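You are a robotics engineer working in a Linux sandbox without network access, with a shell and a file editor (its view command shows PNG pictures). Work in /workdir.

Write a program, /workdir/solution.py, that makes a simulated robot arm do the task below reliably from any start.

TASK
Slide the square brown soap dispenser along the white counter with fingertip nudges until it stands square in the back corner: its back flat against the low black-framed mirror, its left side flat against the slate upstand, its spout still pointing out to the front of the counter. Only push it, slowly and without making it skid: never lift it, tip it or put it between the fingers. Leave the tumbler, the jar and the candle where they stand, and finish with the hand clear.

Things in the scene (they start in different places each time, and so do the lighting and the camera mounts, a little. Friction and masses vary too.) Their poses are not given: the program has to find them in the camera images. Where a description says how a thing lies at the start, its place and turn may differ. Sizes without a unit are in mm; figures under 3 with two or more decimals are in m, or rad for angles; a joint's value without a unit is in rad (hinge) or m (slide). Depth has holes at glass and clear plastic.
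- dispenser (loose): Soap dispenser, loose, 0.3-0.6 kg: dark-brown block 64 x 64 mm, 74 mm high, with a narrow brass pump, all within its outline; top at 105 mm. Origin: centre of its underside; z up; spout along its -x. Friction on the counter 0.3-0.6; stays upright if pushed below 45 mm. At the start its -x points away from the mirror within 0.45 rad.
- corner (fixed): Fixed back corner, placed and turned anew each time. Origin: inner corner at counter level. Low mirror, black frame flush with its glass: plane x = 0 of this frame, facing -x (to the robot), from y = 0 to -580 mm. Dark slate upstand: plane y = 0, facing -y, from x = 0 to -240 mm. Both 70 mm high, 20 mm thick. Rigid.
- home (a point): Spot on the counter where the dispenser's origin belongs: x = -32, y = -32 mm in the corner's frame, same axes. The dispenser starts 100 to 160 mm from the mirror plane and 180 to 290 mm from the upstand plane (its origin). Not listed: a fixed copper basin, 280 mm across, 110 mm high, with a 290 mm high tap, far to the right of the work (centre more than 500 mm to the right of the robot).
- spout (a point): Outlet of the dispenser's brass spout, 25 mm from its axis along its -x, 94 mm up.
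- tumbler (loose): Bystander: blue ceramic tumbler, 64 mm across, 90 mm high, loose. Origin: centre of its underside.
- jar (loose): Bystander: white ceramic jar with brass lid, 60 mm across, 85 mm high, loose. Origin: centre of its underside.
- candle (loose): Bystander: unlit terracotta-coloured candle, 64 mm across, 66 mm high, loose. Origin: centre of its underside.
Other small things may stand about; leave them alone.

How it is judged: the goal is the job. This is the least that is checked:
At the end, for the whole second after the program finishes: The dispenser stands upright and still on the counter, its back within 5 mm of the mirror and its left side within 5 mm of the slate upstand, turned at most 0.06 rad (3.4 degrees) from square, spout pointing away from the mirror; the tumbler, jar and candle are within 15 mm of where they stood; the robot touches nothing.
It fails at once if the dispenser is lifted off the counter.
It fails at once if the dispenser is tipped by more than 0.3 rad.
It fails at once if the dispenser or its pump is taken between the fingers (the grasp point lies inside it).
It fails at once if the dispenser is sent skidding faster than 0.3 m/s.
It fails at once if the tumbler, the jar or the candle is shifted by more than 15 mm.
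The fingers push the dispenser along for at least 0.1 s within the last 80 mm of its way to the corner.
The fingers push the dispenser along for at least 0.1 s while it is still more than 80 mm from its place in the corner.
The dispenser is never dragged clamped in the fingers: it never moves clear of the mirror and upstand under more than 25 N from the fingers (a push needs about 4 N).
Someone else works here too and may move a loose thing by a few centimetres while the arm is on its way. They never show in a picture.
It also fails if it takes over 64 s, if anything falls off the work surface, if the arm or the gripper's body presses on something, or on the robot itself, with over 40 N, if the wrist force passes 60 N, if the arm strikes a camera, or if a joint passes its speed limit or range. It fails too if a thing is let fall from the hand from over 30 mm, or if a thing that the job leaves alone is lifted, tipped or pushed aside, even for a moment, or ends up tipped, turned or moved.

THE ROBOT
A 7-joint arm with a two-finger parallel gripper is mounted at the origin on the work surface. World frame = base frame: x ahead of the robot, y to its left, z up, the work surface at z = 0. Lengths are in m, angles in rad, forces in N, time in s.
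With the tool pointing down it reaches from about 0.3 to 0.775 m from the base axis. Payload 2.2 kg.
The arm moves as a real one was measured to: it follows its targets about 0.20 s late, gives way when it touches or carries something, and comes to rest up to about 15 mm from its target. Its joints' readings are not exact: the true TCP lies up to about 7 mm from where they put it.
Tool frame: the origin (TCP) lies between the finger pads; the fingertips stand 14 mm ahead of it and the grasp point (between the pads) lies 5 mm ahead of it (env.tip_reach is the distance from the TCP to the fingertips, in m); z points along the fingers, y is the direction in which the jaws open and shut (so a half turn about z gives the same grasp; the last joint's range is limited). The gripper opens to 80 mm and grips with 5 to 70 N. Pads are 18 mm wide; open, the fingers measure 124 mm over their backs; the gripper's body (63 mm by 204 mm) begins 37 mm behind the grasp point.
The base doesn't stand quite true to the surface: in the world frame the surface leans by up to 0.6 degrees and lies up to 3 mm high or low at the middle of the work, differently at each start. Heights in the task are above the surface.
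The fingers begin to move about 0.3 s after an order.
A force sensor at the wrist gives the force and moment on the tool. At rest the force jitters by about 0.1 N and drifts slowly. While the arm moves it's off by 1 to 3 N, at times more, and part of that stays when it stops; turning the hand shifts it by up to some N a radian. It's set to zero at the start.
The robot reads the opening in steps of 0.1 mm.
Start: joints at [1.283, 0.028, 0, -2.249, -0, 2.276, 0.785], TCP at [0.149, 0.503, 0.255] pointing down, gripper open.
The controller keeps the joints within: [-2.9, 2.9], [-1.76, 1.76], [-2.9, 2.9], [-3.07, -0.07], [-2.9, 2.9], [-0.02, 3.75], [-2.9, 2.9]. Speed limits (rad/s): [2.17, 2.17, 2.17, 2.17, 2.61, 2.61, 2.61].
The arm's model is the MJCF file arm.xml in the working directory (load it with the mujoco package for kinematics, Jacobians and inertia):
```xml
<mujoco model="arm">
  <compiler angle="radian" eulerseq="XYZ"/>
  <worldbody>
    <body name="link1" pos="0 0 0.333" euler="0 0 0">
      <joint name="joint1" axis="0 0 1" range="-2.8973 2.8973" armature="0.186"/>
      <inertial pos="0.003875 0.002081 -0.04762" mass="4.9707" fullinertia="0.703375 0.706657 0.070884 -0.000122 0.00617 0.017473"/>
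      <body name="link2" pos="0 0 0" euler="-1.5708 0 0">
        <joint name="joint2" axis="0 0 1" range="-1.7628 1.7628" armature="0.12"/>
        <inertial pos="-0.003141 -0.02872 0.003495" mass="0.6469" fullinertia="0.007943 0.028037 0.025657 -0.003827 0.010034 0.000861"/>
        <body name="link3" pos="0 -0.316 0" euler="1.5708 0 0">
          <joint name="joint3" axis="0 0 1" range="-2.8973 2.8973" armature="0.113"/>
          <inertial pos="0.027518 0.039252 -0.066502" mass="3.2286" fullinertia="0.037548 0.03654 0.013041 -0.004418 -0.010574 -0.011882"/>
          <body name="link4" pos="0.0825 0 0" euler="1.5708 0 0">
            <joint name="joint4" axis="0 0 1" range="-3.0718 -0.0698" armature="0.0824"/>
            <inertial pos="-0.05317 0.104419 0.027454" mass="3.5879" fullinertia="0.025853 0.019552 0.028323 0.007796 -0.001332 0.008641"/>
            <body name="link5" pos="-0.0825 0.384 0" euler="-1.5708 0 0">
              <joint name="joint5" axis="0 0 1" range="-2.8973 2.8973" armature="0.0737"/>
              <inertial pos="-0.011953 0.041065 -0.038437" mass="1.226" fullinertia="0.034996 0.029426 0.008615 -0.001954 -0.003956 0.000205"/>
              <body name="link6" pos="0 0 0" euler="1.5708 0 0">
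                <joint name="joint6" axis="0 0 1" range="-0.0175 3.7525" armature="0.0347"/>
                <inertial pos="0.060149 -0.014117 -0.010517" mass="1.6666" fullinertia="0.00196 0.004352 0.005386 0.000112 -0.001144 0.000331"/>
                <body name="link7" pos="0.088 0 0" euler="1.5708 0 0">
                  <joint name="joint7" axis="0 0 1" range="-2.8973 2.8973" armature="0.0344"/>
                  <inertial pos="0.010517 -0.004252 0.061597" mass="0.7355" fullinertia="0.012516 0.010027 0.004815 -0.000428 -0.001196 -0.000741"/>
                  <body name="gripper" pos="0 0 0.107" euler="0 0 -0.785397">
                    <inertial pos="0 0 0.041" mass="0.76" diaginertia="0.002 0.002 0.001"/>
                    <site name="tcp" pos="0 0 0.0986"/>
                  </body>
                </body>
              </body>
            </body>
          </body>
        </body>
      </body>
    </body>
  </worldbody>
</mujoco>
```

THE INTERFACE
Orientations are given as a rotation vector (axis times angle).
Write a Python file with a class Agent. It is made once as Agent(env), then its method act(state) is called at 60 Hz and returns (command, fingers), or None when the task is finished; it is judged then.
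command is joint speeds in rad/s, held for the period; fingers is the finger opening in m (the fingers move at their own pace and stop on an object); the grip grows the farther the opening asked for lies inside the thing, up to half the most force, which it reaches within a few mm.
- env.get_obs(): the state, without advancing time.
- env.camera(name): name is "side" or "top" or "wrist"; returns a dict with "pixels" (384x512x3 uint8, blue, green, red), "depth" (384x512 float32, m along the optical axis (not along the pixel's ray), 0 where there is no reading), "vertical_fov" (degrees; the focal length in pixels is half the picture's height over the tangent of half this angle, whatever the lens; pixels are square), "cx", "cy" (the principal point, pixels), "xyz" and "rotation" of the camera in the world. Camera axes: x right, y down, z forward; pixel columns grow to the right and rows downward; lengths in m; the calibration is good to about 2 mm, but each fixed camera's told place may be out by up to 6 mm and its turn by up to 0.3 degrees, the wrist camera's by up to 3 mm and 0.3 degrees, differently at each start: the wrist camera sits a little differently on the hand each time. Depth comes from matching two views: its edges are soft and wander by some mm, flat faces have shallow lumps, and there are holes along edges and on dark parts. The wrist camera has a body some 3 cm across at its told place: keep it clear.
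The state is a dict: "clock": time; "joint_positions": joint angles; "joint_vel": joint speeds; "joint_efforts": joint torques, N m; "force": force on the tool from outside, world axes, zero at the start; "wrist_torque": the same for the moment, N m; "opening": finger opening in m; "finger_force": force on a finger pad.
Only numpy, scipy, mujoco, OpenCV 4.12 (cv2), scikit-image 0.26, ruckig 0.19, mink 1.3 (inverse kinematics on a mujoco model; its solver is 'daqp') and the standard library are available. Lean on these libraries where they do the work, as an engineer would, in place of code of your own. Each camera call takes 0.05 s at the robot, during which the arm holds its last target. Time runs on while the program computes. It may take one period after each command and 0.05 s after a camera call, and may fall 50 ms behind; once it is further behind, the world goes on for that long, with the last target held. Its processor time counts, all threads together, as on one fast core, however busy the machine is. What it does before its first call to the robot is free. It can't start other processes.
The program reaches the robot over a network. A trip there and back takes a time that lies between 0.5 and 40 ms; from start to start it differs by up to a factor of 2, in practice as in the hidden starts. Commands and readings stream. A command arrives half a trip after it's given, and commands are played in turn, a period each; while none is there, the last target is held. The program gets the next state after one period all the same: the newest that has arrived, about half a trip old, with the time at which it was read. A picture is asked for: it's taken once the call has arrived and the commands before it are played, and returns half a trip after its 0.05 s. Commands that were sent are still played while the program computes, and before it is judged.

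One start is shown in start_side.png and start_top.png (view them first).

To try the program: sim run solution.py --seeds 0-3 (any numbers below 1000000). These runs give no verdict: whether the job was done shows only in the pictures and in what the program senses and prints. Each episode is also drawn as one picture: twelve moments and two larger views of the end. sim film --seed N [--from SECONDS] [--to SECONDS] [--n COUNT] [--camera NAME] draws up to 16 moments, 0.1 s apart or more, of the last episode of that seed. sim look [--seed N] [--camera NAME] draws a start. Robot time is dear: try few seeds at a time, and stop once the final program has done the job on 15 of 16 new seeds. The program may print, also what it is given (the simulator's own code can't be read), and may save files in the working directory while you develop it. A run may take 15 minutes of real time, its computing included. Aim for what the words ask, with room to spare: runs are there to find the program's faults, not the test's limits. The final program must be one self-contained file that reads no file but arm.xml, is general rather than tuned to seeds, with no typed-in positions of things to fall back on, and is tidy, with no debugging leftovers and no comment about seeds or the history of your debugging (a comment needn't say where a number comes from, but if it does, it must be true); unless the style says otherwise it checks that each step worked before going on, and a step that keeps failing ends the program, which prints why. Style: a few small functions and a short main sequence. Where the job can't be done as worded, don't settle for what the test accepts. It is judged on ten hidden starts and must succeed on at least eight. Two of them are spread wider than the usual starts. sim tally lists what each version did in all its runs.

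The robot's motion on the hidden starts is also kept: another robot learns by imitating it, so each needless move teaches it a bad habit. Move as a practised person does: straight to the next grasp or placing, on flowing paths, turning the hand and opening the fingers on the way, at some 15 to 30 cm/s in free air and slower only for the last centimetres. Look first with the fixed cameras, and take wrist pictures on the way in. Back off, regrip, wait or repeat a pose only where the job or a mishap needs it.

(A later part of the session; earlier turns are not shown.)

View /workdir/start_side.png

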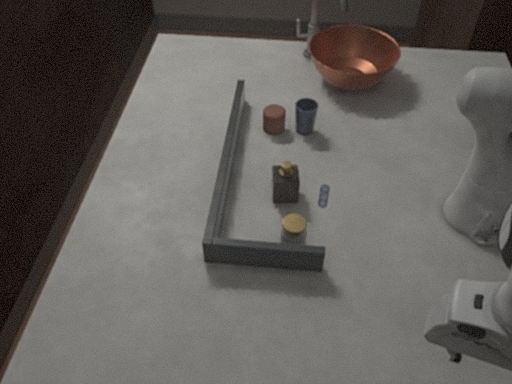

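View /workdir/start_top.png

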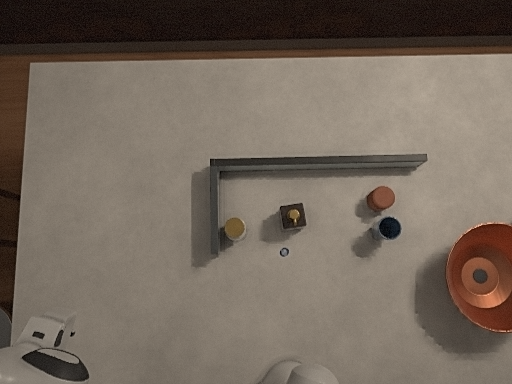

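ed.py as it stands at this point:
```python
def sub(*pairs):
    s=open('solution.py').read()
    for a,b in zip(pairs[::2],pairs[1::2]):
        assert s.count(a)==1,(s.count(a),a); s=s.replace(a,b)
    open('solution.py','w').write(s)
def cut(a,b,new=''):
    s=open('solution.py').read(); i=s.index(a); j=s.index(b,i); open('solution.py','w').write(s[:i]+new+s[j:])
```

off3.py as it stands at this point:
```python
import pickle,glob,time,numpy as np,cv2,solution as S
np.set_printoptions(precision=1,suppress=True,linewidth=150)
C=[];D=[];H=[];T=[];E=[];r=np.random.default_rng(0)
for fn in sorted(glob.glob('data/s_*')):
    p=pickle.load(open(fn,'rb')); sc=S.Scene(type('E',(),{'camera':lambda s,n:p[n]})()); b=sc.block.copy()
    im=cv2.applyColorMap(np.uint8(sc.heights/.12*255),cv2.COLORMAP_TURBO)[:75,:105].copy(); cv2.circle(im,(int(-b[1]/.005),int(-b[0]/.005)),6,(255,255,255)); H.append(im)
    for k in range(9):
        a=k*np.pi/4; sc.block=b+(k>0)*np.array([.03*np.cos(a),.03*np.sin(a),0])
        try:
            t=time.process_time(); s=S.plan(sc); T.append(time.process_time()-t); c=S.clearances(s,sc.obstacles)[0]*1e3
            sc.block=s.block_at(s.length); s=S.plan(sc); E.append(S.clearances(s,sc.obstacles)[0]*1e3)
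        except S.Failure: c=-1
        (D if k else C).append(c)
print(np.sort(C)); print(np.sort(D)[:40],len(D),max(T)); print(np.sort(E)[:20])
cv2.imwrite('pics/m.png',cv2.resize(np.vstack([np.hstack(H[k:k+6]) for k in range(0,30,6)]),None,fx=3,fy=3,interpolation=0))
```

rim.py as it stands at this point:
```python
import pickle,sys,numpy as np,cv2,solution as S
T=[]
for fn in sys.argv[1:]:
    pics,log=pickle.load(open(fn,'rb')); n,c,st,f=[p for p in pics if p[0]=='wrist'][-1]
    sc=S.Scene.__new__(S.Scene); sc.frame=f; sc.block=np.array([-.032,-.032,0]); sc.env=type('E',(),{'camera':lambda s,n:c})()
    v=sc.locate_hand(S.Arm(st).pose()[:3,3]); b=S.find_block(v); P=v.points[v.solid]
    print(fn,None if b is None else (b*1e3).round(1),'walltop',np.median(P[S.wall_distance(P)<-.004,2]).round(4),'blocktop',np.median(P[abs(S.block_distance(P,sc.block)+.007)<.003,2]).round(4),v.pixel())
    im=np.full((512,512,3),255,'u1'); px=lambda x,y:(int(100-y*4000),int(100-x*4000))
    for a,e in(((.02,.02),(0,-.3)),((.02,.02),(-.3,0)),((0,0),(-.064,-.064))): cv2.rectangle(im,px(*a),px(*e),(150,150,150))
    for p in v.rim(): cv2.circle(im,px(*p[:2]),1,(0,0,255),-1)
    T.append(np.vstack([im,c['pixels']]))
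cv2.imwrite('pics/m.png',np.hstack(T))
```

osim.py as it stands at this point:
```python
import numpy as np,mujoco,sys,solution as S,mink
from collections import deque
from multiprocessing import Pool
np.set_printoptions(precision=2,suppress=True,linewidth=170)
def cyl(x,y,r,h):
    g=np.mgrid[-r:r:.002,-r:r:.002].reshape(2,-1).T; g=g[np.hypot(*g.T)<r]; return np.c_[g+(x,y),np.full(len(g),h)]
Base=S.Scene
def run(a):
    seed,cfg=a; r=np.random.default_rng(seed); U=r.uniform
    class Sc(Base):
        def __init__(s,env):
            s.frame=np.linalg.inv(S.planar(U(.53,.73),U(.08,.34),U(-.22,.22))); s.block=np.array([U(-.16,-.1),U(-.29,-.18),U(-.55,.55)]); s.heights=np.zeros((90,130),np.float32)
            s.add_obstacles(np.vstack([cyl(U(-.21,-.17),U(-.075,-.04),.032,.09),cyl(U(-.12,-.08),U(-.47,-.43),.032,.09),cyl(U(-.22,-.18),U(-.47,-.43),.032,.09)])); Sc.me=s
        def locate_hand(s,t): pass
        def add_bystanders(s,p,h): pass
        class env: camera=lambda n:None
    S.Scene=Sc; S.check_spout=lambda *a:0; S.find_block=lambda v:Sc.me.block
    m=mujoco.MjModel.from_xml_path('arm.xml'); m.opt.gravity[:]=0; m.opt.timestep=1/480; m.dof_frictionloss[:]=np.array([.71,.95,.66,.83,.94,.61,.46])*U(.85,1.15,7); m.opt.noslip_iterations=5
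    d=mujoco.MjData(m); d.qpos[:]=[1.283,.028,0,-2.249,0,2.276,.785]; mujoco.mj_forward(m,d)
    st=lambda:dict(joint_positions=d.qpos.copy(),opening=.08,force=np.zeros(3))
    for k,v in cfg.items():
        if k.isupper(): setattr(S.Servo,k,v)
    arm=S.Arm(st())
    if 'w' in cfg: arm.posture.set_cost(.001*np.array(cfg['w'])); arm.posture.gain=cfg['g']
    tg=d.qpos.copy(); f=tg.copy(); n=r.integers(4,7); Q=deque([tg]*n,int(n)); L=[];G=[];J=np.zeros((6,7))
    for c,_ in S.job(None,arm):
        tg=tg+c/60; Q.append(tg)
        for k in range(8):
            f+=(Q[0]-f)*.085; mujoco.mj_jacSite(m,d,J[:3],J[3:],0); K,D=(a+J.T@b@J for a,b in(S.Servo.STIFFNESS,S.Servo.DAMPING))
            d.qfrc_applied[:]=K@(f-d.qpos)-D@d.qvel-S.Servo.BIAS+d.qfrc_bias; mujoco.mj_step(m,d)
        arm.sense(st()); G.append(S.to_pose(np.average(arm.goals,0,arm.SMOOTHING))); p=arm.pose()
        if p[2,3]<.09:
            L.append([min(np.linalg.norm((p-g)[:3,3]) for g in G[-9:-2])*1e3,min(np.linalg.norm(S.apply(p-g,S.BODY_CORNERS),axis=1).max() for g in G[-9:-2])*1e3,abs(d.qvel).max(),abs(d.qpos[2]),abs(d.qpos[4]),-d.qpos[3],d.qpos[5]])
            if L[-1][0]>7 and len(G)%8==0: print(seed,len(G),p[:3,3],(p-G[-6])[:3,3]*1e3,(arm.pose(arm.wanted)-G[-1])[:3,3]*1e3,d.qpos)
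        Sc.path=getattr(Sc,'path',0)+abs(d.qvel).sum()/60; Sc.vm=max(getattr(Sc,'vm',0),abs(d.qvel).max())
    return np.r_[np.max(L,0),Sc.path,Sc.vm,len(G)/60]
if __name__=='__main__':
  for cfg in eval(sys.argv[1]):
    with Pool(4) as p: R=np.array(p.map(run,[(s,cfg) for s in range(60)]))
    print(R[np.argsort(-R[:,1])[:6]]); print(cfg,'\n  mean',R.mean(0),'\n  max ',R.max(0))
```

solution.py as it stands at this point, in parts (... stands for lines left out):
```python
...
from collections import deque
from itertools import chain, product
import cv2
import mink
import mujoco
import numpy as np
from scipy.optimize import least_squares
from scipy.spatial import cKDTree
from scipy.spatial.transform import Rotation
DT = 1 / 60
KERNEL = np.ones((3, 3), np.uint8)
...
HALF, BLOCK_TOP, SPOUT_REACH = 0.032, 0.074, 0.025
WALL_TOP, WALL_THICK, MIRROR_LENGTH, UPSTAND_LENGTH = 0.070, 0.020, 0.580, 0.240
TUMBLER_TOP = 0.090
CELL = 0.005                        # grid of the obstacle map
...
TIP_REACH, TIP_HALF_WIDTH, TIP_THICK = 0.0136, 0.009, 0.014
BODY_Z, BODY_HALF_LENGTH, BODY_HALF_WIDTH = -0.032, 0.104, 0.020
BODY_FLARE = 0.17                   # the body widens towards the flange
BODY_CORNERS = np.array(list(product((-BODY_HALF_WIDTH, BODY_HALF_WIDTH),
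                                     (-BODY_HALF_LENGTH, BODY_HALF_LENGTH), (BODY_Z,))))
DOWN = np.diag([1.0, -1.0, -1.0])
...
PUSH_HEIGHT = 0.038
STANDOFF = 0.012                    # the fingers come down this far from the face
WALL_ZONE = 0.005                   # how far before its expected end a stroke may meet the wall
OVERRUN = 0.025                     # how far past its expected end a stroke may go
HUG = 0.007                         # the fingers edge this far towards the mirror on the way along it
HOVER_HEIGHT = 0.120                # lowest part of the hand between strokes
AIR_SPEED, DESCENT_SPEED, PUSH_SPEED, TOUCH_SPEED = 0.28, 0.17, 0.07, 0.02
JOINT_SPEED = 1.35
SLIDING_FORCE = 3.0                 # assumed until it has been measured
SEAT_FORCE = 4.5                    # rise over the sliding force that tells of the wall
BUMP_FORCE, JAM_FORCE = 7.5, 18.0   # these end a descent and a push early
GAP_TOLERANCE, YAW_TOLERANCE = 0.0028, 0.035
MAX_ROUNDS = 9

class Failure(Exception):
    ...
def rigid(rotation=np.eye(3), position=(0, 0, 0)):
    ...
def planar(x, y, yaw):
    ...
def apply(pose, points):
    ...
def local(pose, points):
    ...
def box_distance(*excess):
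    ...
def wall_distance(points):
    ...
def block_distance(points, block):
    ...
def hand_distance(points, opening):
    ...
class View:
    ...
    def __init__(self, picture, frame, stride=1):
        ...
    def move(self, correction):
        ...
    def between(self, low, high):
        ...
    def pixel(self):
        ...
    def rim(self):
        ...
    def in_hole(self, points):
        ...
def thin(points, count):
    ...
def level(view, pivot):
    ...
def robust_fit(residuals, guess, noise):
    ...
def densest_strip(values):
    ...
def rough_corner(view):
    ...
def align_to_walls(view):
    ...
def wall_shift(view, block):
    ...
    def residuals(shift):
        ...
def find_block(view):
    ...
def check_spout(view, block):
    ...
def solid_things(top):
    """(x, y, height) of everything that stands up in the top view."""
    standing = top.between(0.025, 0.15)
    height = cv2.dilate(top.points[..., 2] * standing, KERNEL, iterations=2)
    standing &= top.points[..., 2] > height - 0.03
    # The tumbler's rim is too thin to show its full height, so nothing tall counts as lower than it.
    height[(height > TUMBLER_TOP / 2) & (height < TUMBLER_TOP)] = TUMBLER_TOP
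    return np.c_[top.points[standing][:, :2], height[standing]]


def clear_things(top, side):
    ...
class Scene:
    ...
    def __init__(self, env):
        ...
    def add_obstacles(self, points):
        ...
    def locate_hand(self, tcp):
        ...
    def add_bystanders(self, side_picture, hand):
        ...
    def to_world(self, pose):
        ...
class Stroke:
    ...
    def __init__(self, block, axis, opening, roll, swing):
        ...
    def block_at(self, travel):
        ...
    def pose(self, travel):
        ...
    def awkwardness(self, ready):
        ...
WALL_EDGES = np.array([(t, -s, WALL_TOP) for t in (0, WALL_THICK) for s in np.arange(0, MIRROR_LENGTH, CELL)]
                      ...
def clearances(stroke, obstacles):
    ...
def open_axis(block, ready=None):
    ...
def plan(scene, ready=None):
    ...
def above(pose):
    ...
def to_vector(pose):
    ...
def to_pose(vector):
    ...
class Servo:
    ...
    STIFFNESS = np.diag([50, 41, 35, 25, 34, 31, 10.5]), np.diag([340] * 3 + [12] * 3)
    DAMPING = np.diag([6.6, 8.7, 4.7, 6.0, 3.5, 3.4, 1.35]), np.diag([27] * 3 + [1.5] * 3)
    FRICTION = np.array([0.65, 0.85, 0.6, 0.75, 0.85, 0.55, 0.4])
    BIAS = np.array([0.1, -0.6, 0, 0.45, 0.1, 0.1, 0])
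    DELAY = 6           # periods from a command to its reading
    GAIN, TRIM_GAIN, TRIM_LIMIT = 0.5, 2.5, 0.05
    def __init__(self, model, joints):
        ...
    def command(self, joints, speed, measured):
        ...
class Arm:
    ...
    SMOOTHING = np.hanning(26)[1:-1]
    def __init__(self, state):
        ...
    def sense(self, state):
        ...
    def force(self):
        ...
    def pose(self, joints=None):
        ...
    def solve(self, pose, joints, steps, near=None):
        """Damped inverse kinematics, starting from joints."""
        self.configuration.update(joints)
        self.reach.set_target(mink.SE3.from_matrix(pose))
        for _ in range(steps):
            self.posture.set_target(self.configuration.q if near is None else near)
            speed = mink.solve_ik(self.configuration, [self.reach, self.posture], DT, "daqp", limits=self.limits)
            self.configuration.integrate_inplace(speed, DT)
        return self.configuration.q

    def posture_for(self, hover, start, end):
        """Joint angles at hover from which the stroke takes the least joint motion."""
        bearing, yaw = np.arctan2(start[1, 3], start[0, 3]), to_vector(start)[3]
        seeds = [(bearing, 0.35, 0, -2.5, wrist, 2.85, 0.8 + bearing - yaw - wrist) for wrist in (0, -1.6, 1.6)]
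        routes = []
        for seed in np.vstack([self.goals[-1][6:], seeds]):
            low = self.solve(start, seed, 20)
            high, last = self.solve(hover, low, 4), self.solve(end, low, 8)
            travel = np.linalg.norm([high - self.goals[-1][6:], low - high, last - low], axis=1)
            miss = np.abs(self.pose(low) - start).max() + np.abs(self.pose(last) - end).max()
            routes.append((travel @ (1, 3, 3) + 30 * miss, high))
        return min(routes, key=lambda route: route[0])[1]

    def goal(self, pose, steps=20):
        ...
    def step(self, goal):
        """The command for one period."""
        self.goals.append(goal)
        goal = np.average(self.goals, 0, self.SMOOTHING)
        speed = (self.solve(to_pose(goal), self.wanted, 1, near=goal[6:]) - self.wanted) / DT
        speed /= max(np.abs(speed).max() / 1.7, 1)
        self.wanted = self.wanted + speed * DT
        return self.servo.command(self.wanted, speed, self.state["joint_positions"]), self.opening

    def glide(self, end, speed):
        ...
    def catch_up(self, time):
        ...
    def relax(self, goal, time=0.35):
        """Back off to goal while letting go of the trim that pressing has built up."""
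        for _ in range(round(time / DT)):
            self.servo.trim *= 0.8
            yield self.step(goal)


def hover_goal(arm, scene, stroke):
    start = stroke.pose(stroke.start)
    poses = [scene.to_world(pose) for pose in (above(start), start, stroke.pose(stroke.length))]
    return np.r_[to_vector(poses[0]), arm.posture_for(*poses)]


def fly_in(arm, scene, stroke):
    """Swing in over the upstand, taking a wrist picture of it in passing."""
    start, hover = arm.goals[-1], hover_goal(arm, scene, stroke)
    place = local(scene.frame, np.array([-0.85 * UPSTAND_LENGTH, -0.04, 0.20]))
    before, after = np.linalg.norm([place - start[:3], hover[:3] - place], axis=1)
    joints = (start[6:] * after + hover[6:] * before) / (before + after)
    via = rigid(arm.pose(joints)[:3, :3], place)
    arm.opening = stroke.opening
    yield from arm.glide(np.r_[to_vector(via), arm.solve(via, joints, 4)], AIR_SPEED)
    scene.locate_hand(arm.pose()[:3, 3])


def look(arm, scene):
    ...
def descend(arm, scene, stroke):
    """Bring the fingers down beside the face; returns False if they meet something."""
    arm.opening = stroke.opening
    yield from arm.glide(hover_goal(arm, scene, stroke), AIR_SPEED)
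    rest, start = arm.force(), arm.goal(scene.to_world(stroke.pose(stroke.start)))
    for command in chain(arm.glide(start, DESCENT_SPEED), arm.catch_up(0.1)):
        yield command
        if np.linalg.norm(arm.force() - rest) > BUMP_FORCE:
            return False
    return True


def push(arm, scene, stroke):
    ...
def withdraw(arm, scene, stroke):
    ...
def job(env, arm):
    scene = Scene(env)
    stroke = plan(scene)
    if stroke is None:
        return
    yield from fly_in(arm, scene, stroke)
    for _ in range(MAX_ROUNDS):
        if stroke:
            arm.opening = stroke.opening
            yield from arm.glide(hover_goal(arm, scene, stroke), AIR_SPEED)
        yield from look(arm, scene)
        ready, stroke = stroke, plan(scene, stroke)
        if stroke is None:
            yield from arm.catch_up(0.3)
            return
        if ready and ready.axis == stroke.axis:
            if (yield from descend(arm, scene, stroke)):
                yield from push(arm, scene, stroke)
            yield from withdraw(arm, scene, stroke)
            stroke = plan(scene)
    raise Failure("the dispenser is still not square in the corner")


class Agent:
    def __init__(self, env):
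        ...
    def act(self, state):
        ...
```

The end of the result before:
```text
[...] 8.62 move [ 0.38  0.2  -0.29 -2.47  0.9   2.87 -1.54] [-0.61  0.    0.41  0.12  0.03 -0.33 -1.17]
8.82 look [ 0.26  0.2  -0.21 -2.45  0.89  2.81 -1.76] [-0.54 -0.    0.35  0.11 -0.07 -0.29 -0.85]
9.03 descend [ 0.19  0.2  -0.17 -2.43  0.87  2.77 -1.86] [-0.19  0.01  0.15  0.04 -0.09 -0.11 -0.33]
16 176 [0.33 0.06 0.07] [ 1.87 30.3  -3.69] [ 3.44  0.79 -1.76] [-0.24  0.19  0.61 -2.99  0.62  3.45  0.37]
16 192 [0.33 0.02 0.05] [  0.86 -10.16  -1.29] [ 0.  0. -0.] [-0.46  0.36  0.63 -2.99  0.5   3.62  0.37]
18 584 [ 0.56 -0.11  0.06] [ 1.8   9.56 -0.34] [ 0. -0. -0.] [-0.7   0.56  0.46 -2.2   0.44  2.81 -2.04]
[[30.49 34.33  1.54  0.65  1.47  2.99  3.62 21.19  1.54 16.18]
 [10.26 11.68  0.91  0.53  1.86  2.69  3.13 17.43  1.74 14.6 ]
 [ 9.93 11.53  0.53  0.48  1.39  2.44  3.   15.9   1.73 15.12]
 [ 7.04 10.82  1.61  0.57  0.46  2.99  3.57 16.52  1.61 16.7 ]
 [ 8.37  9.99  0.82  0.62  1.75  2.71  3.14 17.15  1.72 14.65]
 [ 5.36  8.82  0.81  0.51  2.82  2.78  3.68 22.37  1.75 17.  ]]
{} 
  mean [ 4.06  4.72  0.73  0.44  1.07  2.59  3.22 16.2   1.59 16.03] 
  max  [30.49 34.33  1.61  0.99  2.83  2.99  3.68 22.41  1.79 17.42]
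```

```bash
cd /workdir; python - <<'E'
from ed import *
cut("    # The tumbler's rim","    return np.c_[top.points[standing]","""    # The tumbler's thin rim reads too low, so any tall thing that is not red or brass gets its height.
    warm = cv2.dilate(np.uint8(top.colour[..., 2] > 1.5 * top.colour[..., 0] + 15), KERNEL, iterations=3) > 0
    height[(height > TUMBLER_TOP / 2) & (height < TUMBLER_TOP) & ~warm] = TUMBLER_TOP
""")
sub('''        self.reach.set_target(mink.SE3.from_matrix(pose))
''','''        self.reach.set_target(mink.SE3.from_matrix(pose))
        self.reach.set_orientation_cost(np.interp(pose[2, 3], (0.055, 0.11), (0.15, 0.045)))
''','starting from joints."""','starting from joints. The attitude matters most low down."""',
'def posture_for(self, hover, start, end):','def approach_goals(self, hover, start, end):','Joint angles at hover from which the stroke takes the least joint motion.','Goals at hover and start, in the posture that takes the least joint motion up to end.',
'''30 * miss, high))
        return min(routes, key=lambda route: route[0])[1]''','''30 * miss, high, low))
        _, high, low = min(routes, key=lambda route: route[0])
        return np.r_[to_vector(hover), high], np.r_[to_vector(start), low]''','self.solve(hover, low, 4)','self.solve(hover, low, 3)',
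'def hover_goal(arm, scene, stroke):','def approach(arm, scene, stroke):\n    """The arm\'s goals above the start of the stroke and at it."""','np.r_[to_vector(poses[0]), arm.posture_for(*poses)]','arm.approach_goals(*poses)',
'arm.goals[-1], hover_goal(arm, scene, stroke)','arm.goals[-1], approach(arm, scene, stroke)[0]',
'''    yield from arm.glide(hover_goal(arm, scene, stroke), AIR_SPEED)
    rest, start = arm.force(), arm.goal(scene.to_world(stroke.pose(stroke.start)))
''','''    hover, start = approach(arm, scene, stroke)
    yield from arm.glide(hover, AIR_SPEED)
    rest = arm.force()
''','glide(hover_goal(arm, scene, stroke), AIR','glide(approach(arm, scene, stroke)[0], AIR','JOINT_SPEED = 1.35','JOINT_SPEED = 1.3')
s=open('osim.py').read()
s=s.replace("        Sc.path=","        hp=Sc.me.frame@p; Sc.cl=min(getattr(Sc,'cl',1),S.hand_distance(S.local(hp,Sc.me.obstacles),0).min()); Sc.lo=min(getattr(Sc,'lo',1),S.apply(hp,S.BODY_CORNERS)[:,2].min() if min(S.apply(G[-1],S.BODY_CORNERS)[:,2].min(),G[-1][2,3]-.0186,G[-9:][0][2,3]-G[-1][2,3]+.121)>.119 else 1)\n        Sc.path=").replace("len(G)/60]","len(G)/60,-Sc.cl*1e3,-Sc.lo*1e3]")
open('osim.py','w').write(s)
E
export OPENBLAS_NUM_THREADS=1; python off3.py; python osim.py "[{}]"
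```

View /workdir/pics/m.png

```text
[ 7.4 12.3 17.8 18.9 19.  20.3 21.1 23.5 23.7 24.7 24.7 25.1 25.9 26.  26.4 26.4 26.6 26.8 26.8 27.2 27.8 28.  28.  29.1 29.4 29.4 30.8 31.3 32.7
 34.5]
[-1.  -1.  -1.  -1.  -1.  -1.   1.5  2.   3.1  3.4  4.2  4.3  4.9  7.4  7.4  8.9  8.9  9.   9.4 10.4 10.4 11.  11.5 12.4 12.5 12.5 13.  13.4 13.8
 14.2 14.9 14.9 15.3 15.3 15.3 15.4 15.5 16.1 16.2 16.7] 240 0.0320002800000001
[ 5.4  6.4  6.4  6.4  7.1  9.6  9.6 10.8 10.8 10.8 11.5 13.5 14.  14.  14.2 14.9 15.1 15.2 15.2 15.2]
16 184 [0.34 0.03 0.07] [ 7.58  2.86 -5.52] [ 8.52  1.31 -3.49] [ 0.09  0.11  0.09 -2.99  0.26  3.29  0.64]
[[   8.62   12.46    1.73    0.68    0.83    2.99    3.57   18.78    1.73   15.83   -2.64 -123.38]
 [   4.82    8.28    1.61    0.13    1.17    2.99    3.56   15.57    1.61   17.23  -13.21 -127.36]
 [   3.63    7.6     0.68    0.27    2.82    2.76    3.68   20.44    1.67   16.7     4.93 -122.05]
 [   2.87    6.86    0.77    0.13    2.49    2.88    3.68   15.7     1.45   15.45   -8.32 -120.66]
 [   1.9     6.16    0.57    0.29    0.76    2.49    3.22   16.01    1.35   16.92   -3.45 -138.56]
 [   2.16    6.1     0.75    0.23    2.37    2.91    3.67   15.85    1.46   15.87  -17.52 -119.96]]
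{} 
  mean [   2.85    3.94    0.7     0.38    1.06    2.6     3.21   15.      1.44   16.18   -9.53 -130.68] 
  max  [   8.62   12.46    1.73    0.9     2.82    2.99    3.68   20.44    1.97   17.8     4.93 -115.21]
```

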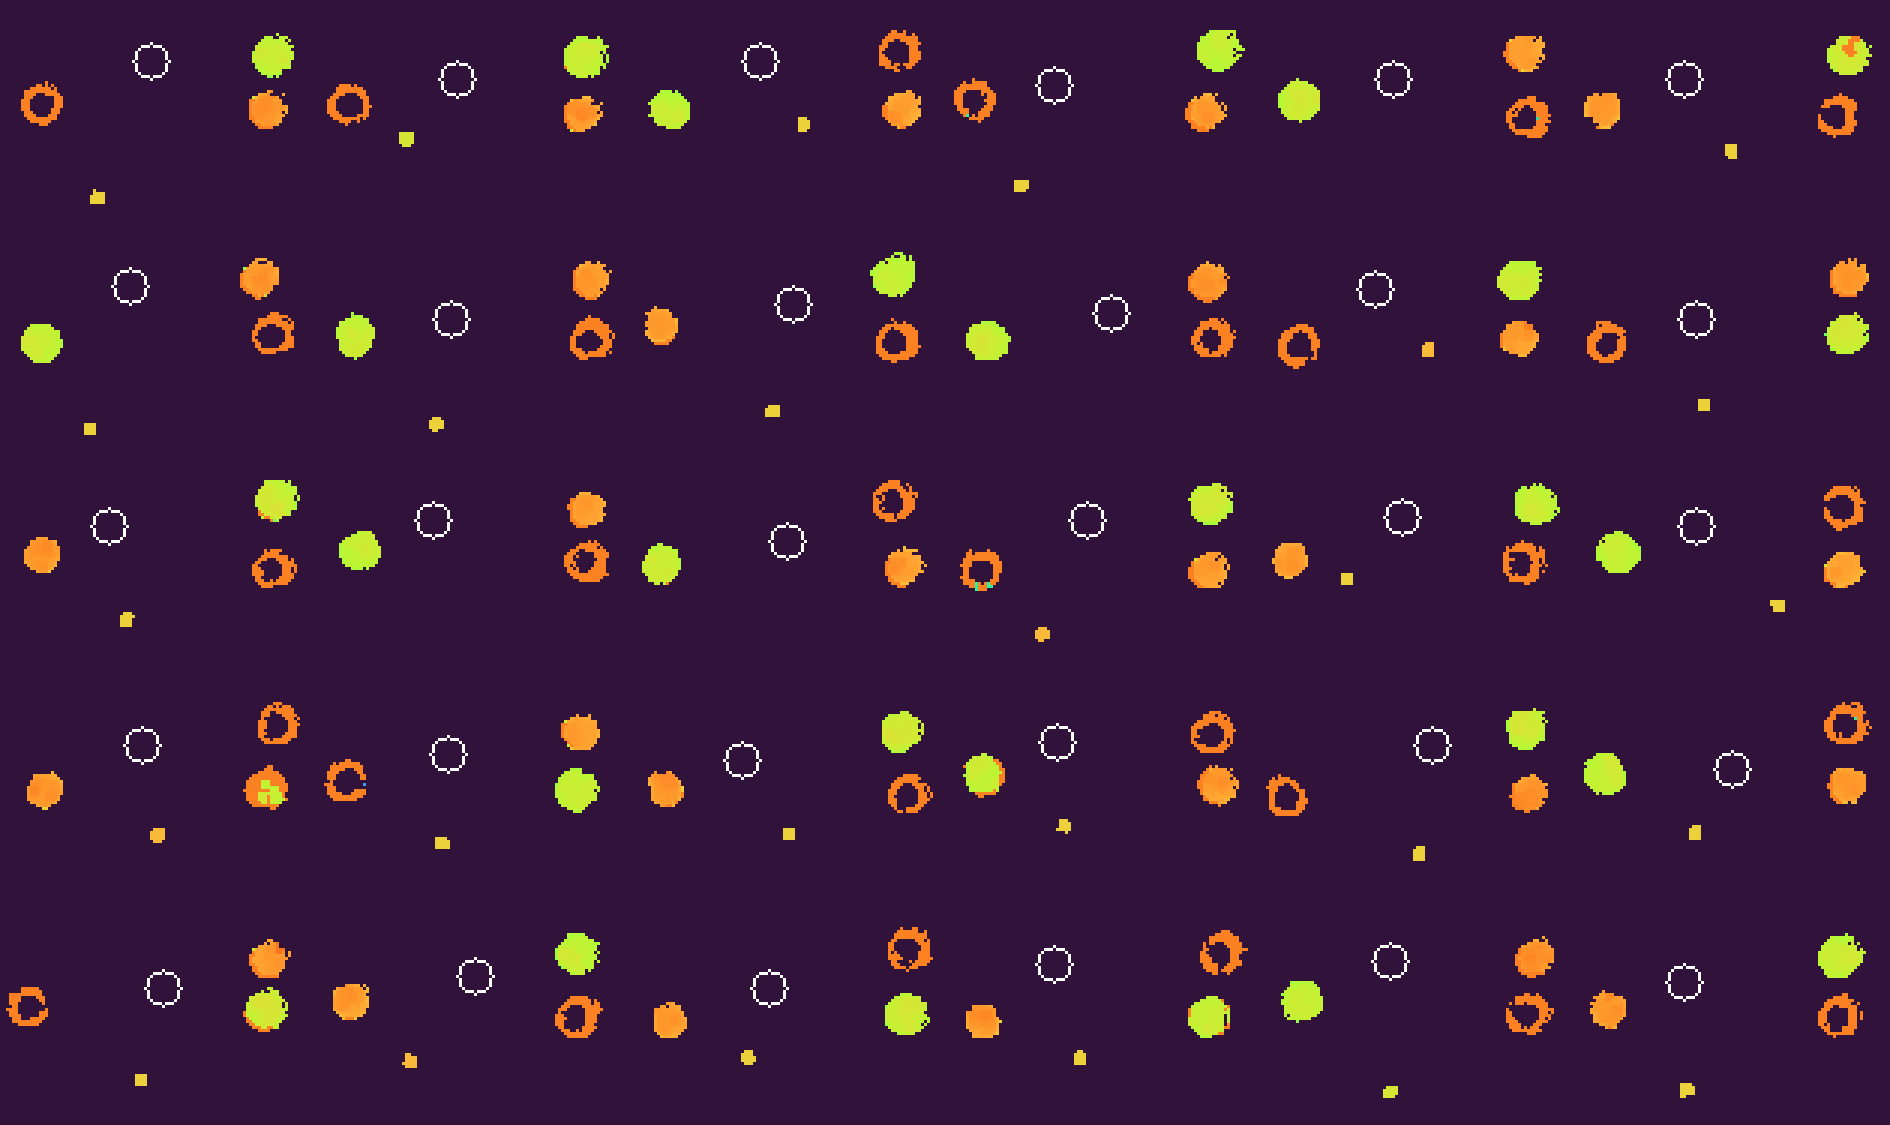

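```bash
cd /workdir; python - <<'E'
from ed import *
sub('np.abs(speed).max() / 1.7, 1','np.abs(speed).max() / MAX_JOINT_SPEED, 1','JOINT_SPEED = 1.3\n','JOINT_SPEED, MAX_JOINT_SPEED = 1.3, 1.55\n')
E
sed -i 's/^Base=S.Scene/Base=S.Scene; S.OVERRUN=.002/' osim.py; sed -i 's/argsort(-R\[:,1\])/argsort(-R[:,10])/' osim.py
export OPENBLAS_NUM_THREADS=1; python osim.py "[{}]"
cat > inj.py <<'E'
_si=Scene.__init__
def _init(s,env):
    _si(s,env); s.block=s.block+(-.025,.028,.2)
Scene.__init__=_init
_p0=push; _n0=[0]
def push(arm,scene,stroke):
    global HUG
    _n0[0]+=1; HUG=-.008 if _n0[0]==2 else .007
    yield from _p0(arm,scene,stroke)
    HUG=.007
E
cat solution.py inj.py tail.py > dev2.py; sim run dev2.py --seeds 38; cat solution.py tail.py > dev.py; sim run dev.py --seeds 11;  sim run dev.py --seeds 31; sim run dev.py --seeds 37; python rim.py $(ls -t data/r_* | head -4|tac)
```

View /workdir/pics/m.png

```text
16 184 [0.34 0.03 0.07] [ 7.61  2.89 -4.36] [ 8.46  1.24 -1.27] [ 0.09  0.1   0.09 -2.99  0.25  3.27  0.64]
16 192 [0.33 0.03 0.05] [ 7.25  1.99 -4.99] [ 6.56  0.9  -3.56] [ 0.06  0.24  0.12 -2.99  0.22  3.48  0.68]
16 200 [0.33 0.03 0.04] [ -2.16  -1.31 -13.3 ] [ 3.9   0.57 -2.23] [ 0.01  0.32  0.12 -2.99  0.16  3.56  0.7 ]
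[[   3.11    4.66    0.67    0.36    0.25    2.72    3.3    13.83    1.36   14.63   -2.11 -149.92]
 [   2.32    2.72    0.49    0.54    0.4     2.29    2.96   13.93    1.36   14.7    -6.91 -136.69]
 [   2.48    3.24    1.04    0.58    0.98    2.98    3.62   18.93    1.85   15.12   -9.68 -146.08]
 [   3.18    3.3     0.6     0.39    0.22    2.68    3.32   15.03    1.37   14.5   -11.37 -156.37]
 [   2.14    2.52    0.54    0.23    0.27    2.52    3.23   12.28    1.41   13.72  -13.04 -160.81]
 [   2.36    3.86    0.83    0.43    0.26    2.51    3.21   16.98    1.38   14.88  -13.37 -137.34]]
{} 
  mean [   2.97    3.98    0.7     0.37    1.05    2.6     3.21   14.73    1.43   13.87  -22.2  -130.76] 
  max  [  13.28   14.36    1.59    0.91    2.82    2.99    3.68   20.08    1.85   15.52   -2.11 -115.21]
seed 38: ran (23.76 s, 0.07 s of it while the program computed)
  peaks (forces smoothed over 0.04 s; joint_speed as a share of its limit): {'wrist_N': 12.32, 'joint_speed': 0.58}
  printed:
    0.00 seen [-133.1 -236.  -401.4] frame [-589.3 -134.2    2.5]
    0.00  plan [-158.1 -208.  -201.4] ax 0 op 0.026 roll 0.36 swing 0.16 [17.7 66.5 30.2]
    2.80 seen [-136.4 -235.5 -394.1] frame [-589.7 -123.4    2.7]
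    2.80  plan [-136.4 -235.5 -394.1] ax 0 op 0.026 roll 0.36 swing 0.00 [25.9 66.5 30.2]
    7.62  plan [ -32.  -249.9   -0. ] ax 1 op 0.000 roll -0.22 swing 0.40 [27.1 15.4 39.1]
    9.11 seen [ -33.4 -249.8    1. ] frame [-591.4 -123.4    0.9]
    9.11  plan [ -33.4 -249.8    1. ] ax 1 op 0.000 roll -0.22 swing 0.40 [26.2 15.8 39.1]
    15.60 seen [ -37.8  -35.2 -141.1] frame [-593.5 -124.8    0.9]
    15.60  plan [ -37.8  -35.2 -141.1] ax 0 op 0.010 roll 0.12 swing 0.14 [ 2.1  6.4 59.3]
    17.17 seen [ -36.2  -35.6 -149.2] frame [-590.8 -124.4    1.1]
    17.17  plan [ -36.2  -35.6 -149.2] ax 0 op 0.010 roll 0.12 swing 0.15 [ 3.4  6.5 59.3]
    20.20  plan [-32.  -35.6   0. ] ax 1 op 0.000 roll -0.22 swing 0.40 [25.9 17.2 39.1]
    21.98 seen [-33.8 -32.2  -9.4] frame [-593.2 -124.4    0.8]
    Done: the dispenser stands square in the corner.
    data/r_309769.pkl
seed 38 drawn, picture: /workdir/pics/film_44_38.png
1 run
seed 11: ran (16.57 s, 0.08 s of it while the program computed)
  peaks (forces smoothed over 0.04 s; joint_speed as a share of its limit): {'wrist_N': 11.13, 'joint_speed': 0.54}
  printed:
    0.00 seen [-104.9 -218.1   21.8] frame [-555.6 -317.6    1.6]
    0.00  plan [-104.9 -218.1   21.8] ax 0 op 0.026 roll -0.24 swing 0.16 [12.3 66.5 44.8]
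    2.43 seen [-103.8 -223.4   18.7] frame [-565.2 -320.5    2.1]
    2.43  plan [-103.8 -223.4   18.7] ax 0 op 0.026 roll -0.24 swing 0.00 [12.2 66.5 44.8]
    6.56  plan [ -32.  -222.9    0. ] ax 1 op 0.000 roll -0.22 swing 0.40 [24.  15.4 39.1]
    8.74 seen [ -33.4 -224.7   21.9] frame [-561.3 -320.5    2.2]
    8.74  plan [ -33.4 -224.7   21.9] ax 1 op 0.000 roll -0.22 swing 0.40 [23.1 15.8 39.1]
    14.78 seen [-34.1 -30.9  10.4] frame [-561.6 -316.9    2.3]
    Done: the dispenser stands square in the corner.
    data/r_310150.pkl
seed 11 drawn, picture: /workdir/pics/film_45_11.png
1 run
seed 31: ran (16.72 s, 0.05 s of it while the program computed)
  peaks (forces smoothed over 0.04 s; joint_speed as a share of its limit): {'wrist_N': 8.84, 'joint_speed': 0.52}
  printed:
    0.00 seen [-101.5 -253.6  457.9] frame [-693.4 -157.1    5.6]
    0.00  plan [-101.5 -253.6  457.9] ax 0 op 0.026 roll 0.00 swing 0.00 [34.5 68.1 73.4]
    3.20 seen [-105.  -261.5  434.7] frame [-696.6 -155.6    1.9]
    3.20  plan [-105.  -261.5  434.7] ax 0 op 0.026 roll 0.00 swing 0.00 [25.7 68.1 73.4]
    6.89  plan [ -32.  -250.3    0. ] ax 1 op 0.000 roll -0.16 swing 0.55 [27.2 12.9 38.9]
    8.70 seen [ -33.  -246.3   -4.2] frame [-691.3 -155.6    1.6]
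    8.70  plan [ -33.  -246.3   -4.2] ax 1 op 0.000 roll -0.16 swing 0.55 [28.6 13.2 38.9]
    14.93 seen [-33.8 -31.1  -1.3] frame [-692.7 -154.1    2. ]
    Done: the dispenser stands square in the corner.
    data/r_307422.pkl
seed 31 drawn, picture: /workdir/pics/film_46_31.png
1 run
seed 37: ran (17.62 s, 0.05 s of it while the program computed)
  peaks (forces smoothed over 0.04 s; joint_speed as a share of its limit): {'wrist_N': 9.9, 'joint_speed': 0.53}
  printed:
    0.00 seen [-149.9 -275.5  103.5] frame [-592.  -222.8   -2.6]
    0.00  plan [-149.9 -275.5  103.5] ax 0 op 0.026 roll 0.00 swing 0.00 [25.1 68.1 73.4]
    2.63 seen [-150.3 -280.7  179.4] frame [-594.7 -229.6   -2.9]
    2.63  plan [-150.3 -280.7  179.4] ax 0 op 0.026 roll 0.00 swing -0.16 [21.1 68.1 73.4]
    7.33  plan [ -32.  -279.9    0. ] ax 1 op 0.000 roll 0.00 swing 0.12 [20.8  7.5 73.9]
    9.25 seen [ -31.1 -290.6   -3.8] frame [-592.9 -229.6   -2.2]
    9.25  plan [ -31.1 -290.6   -3.8] ax 1 op 0.000 roll 0.00 swing 0.12 [17.7  7.6 73.9]
    15.83 seen [-31.4 -30.   -4.4] frame [-595.4 -221.6   -1.7]
    Done: the dispenser stands square in the corner.
    data/r_318897.pkl
seed 37 drawn, picture: /workdir/pics/film_47_37.png
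1 run
data/r_309769.pkl [-33.7 -32.2  -9.4] walltop 0.0703 blocktop 0.0742 0.0009336360518537983
data/r_310150.pkl [-34.1 -30.9  10.4] walltop 0.0704 blocktop 0.0743 0.0008466123421530789
data/r_307422.pkl [-33.8 -31.1  -1.3] walltop 0.0702 blocktop 0.0741 0.0008472061701047429
data/r_318897.pkl [-31.4 -30.   -4.4] walltop 0.0699 blocktop 0.0738 0.0008159081473534286
```

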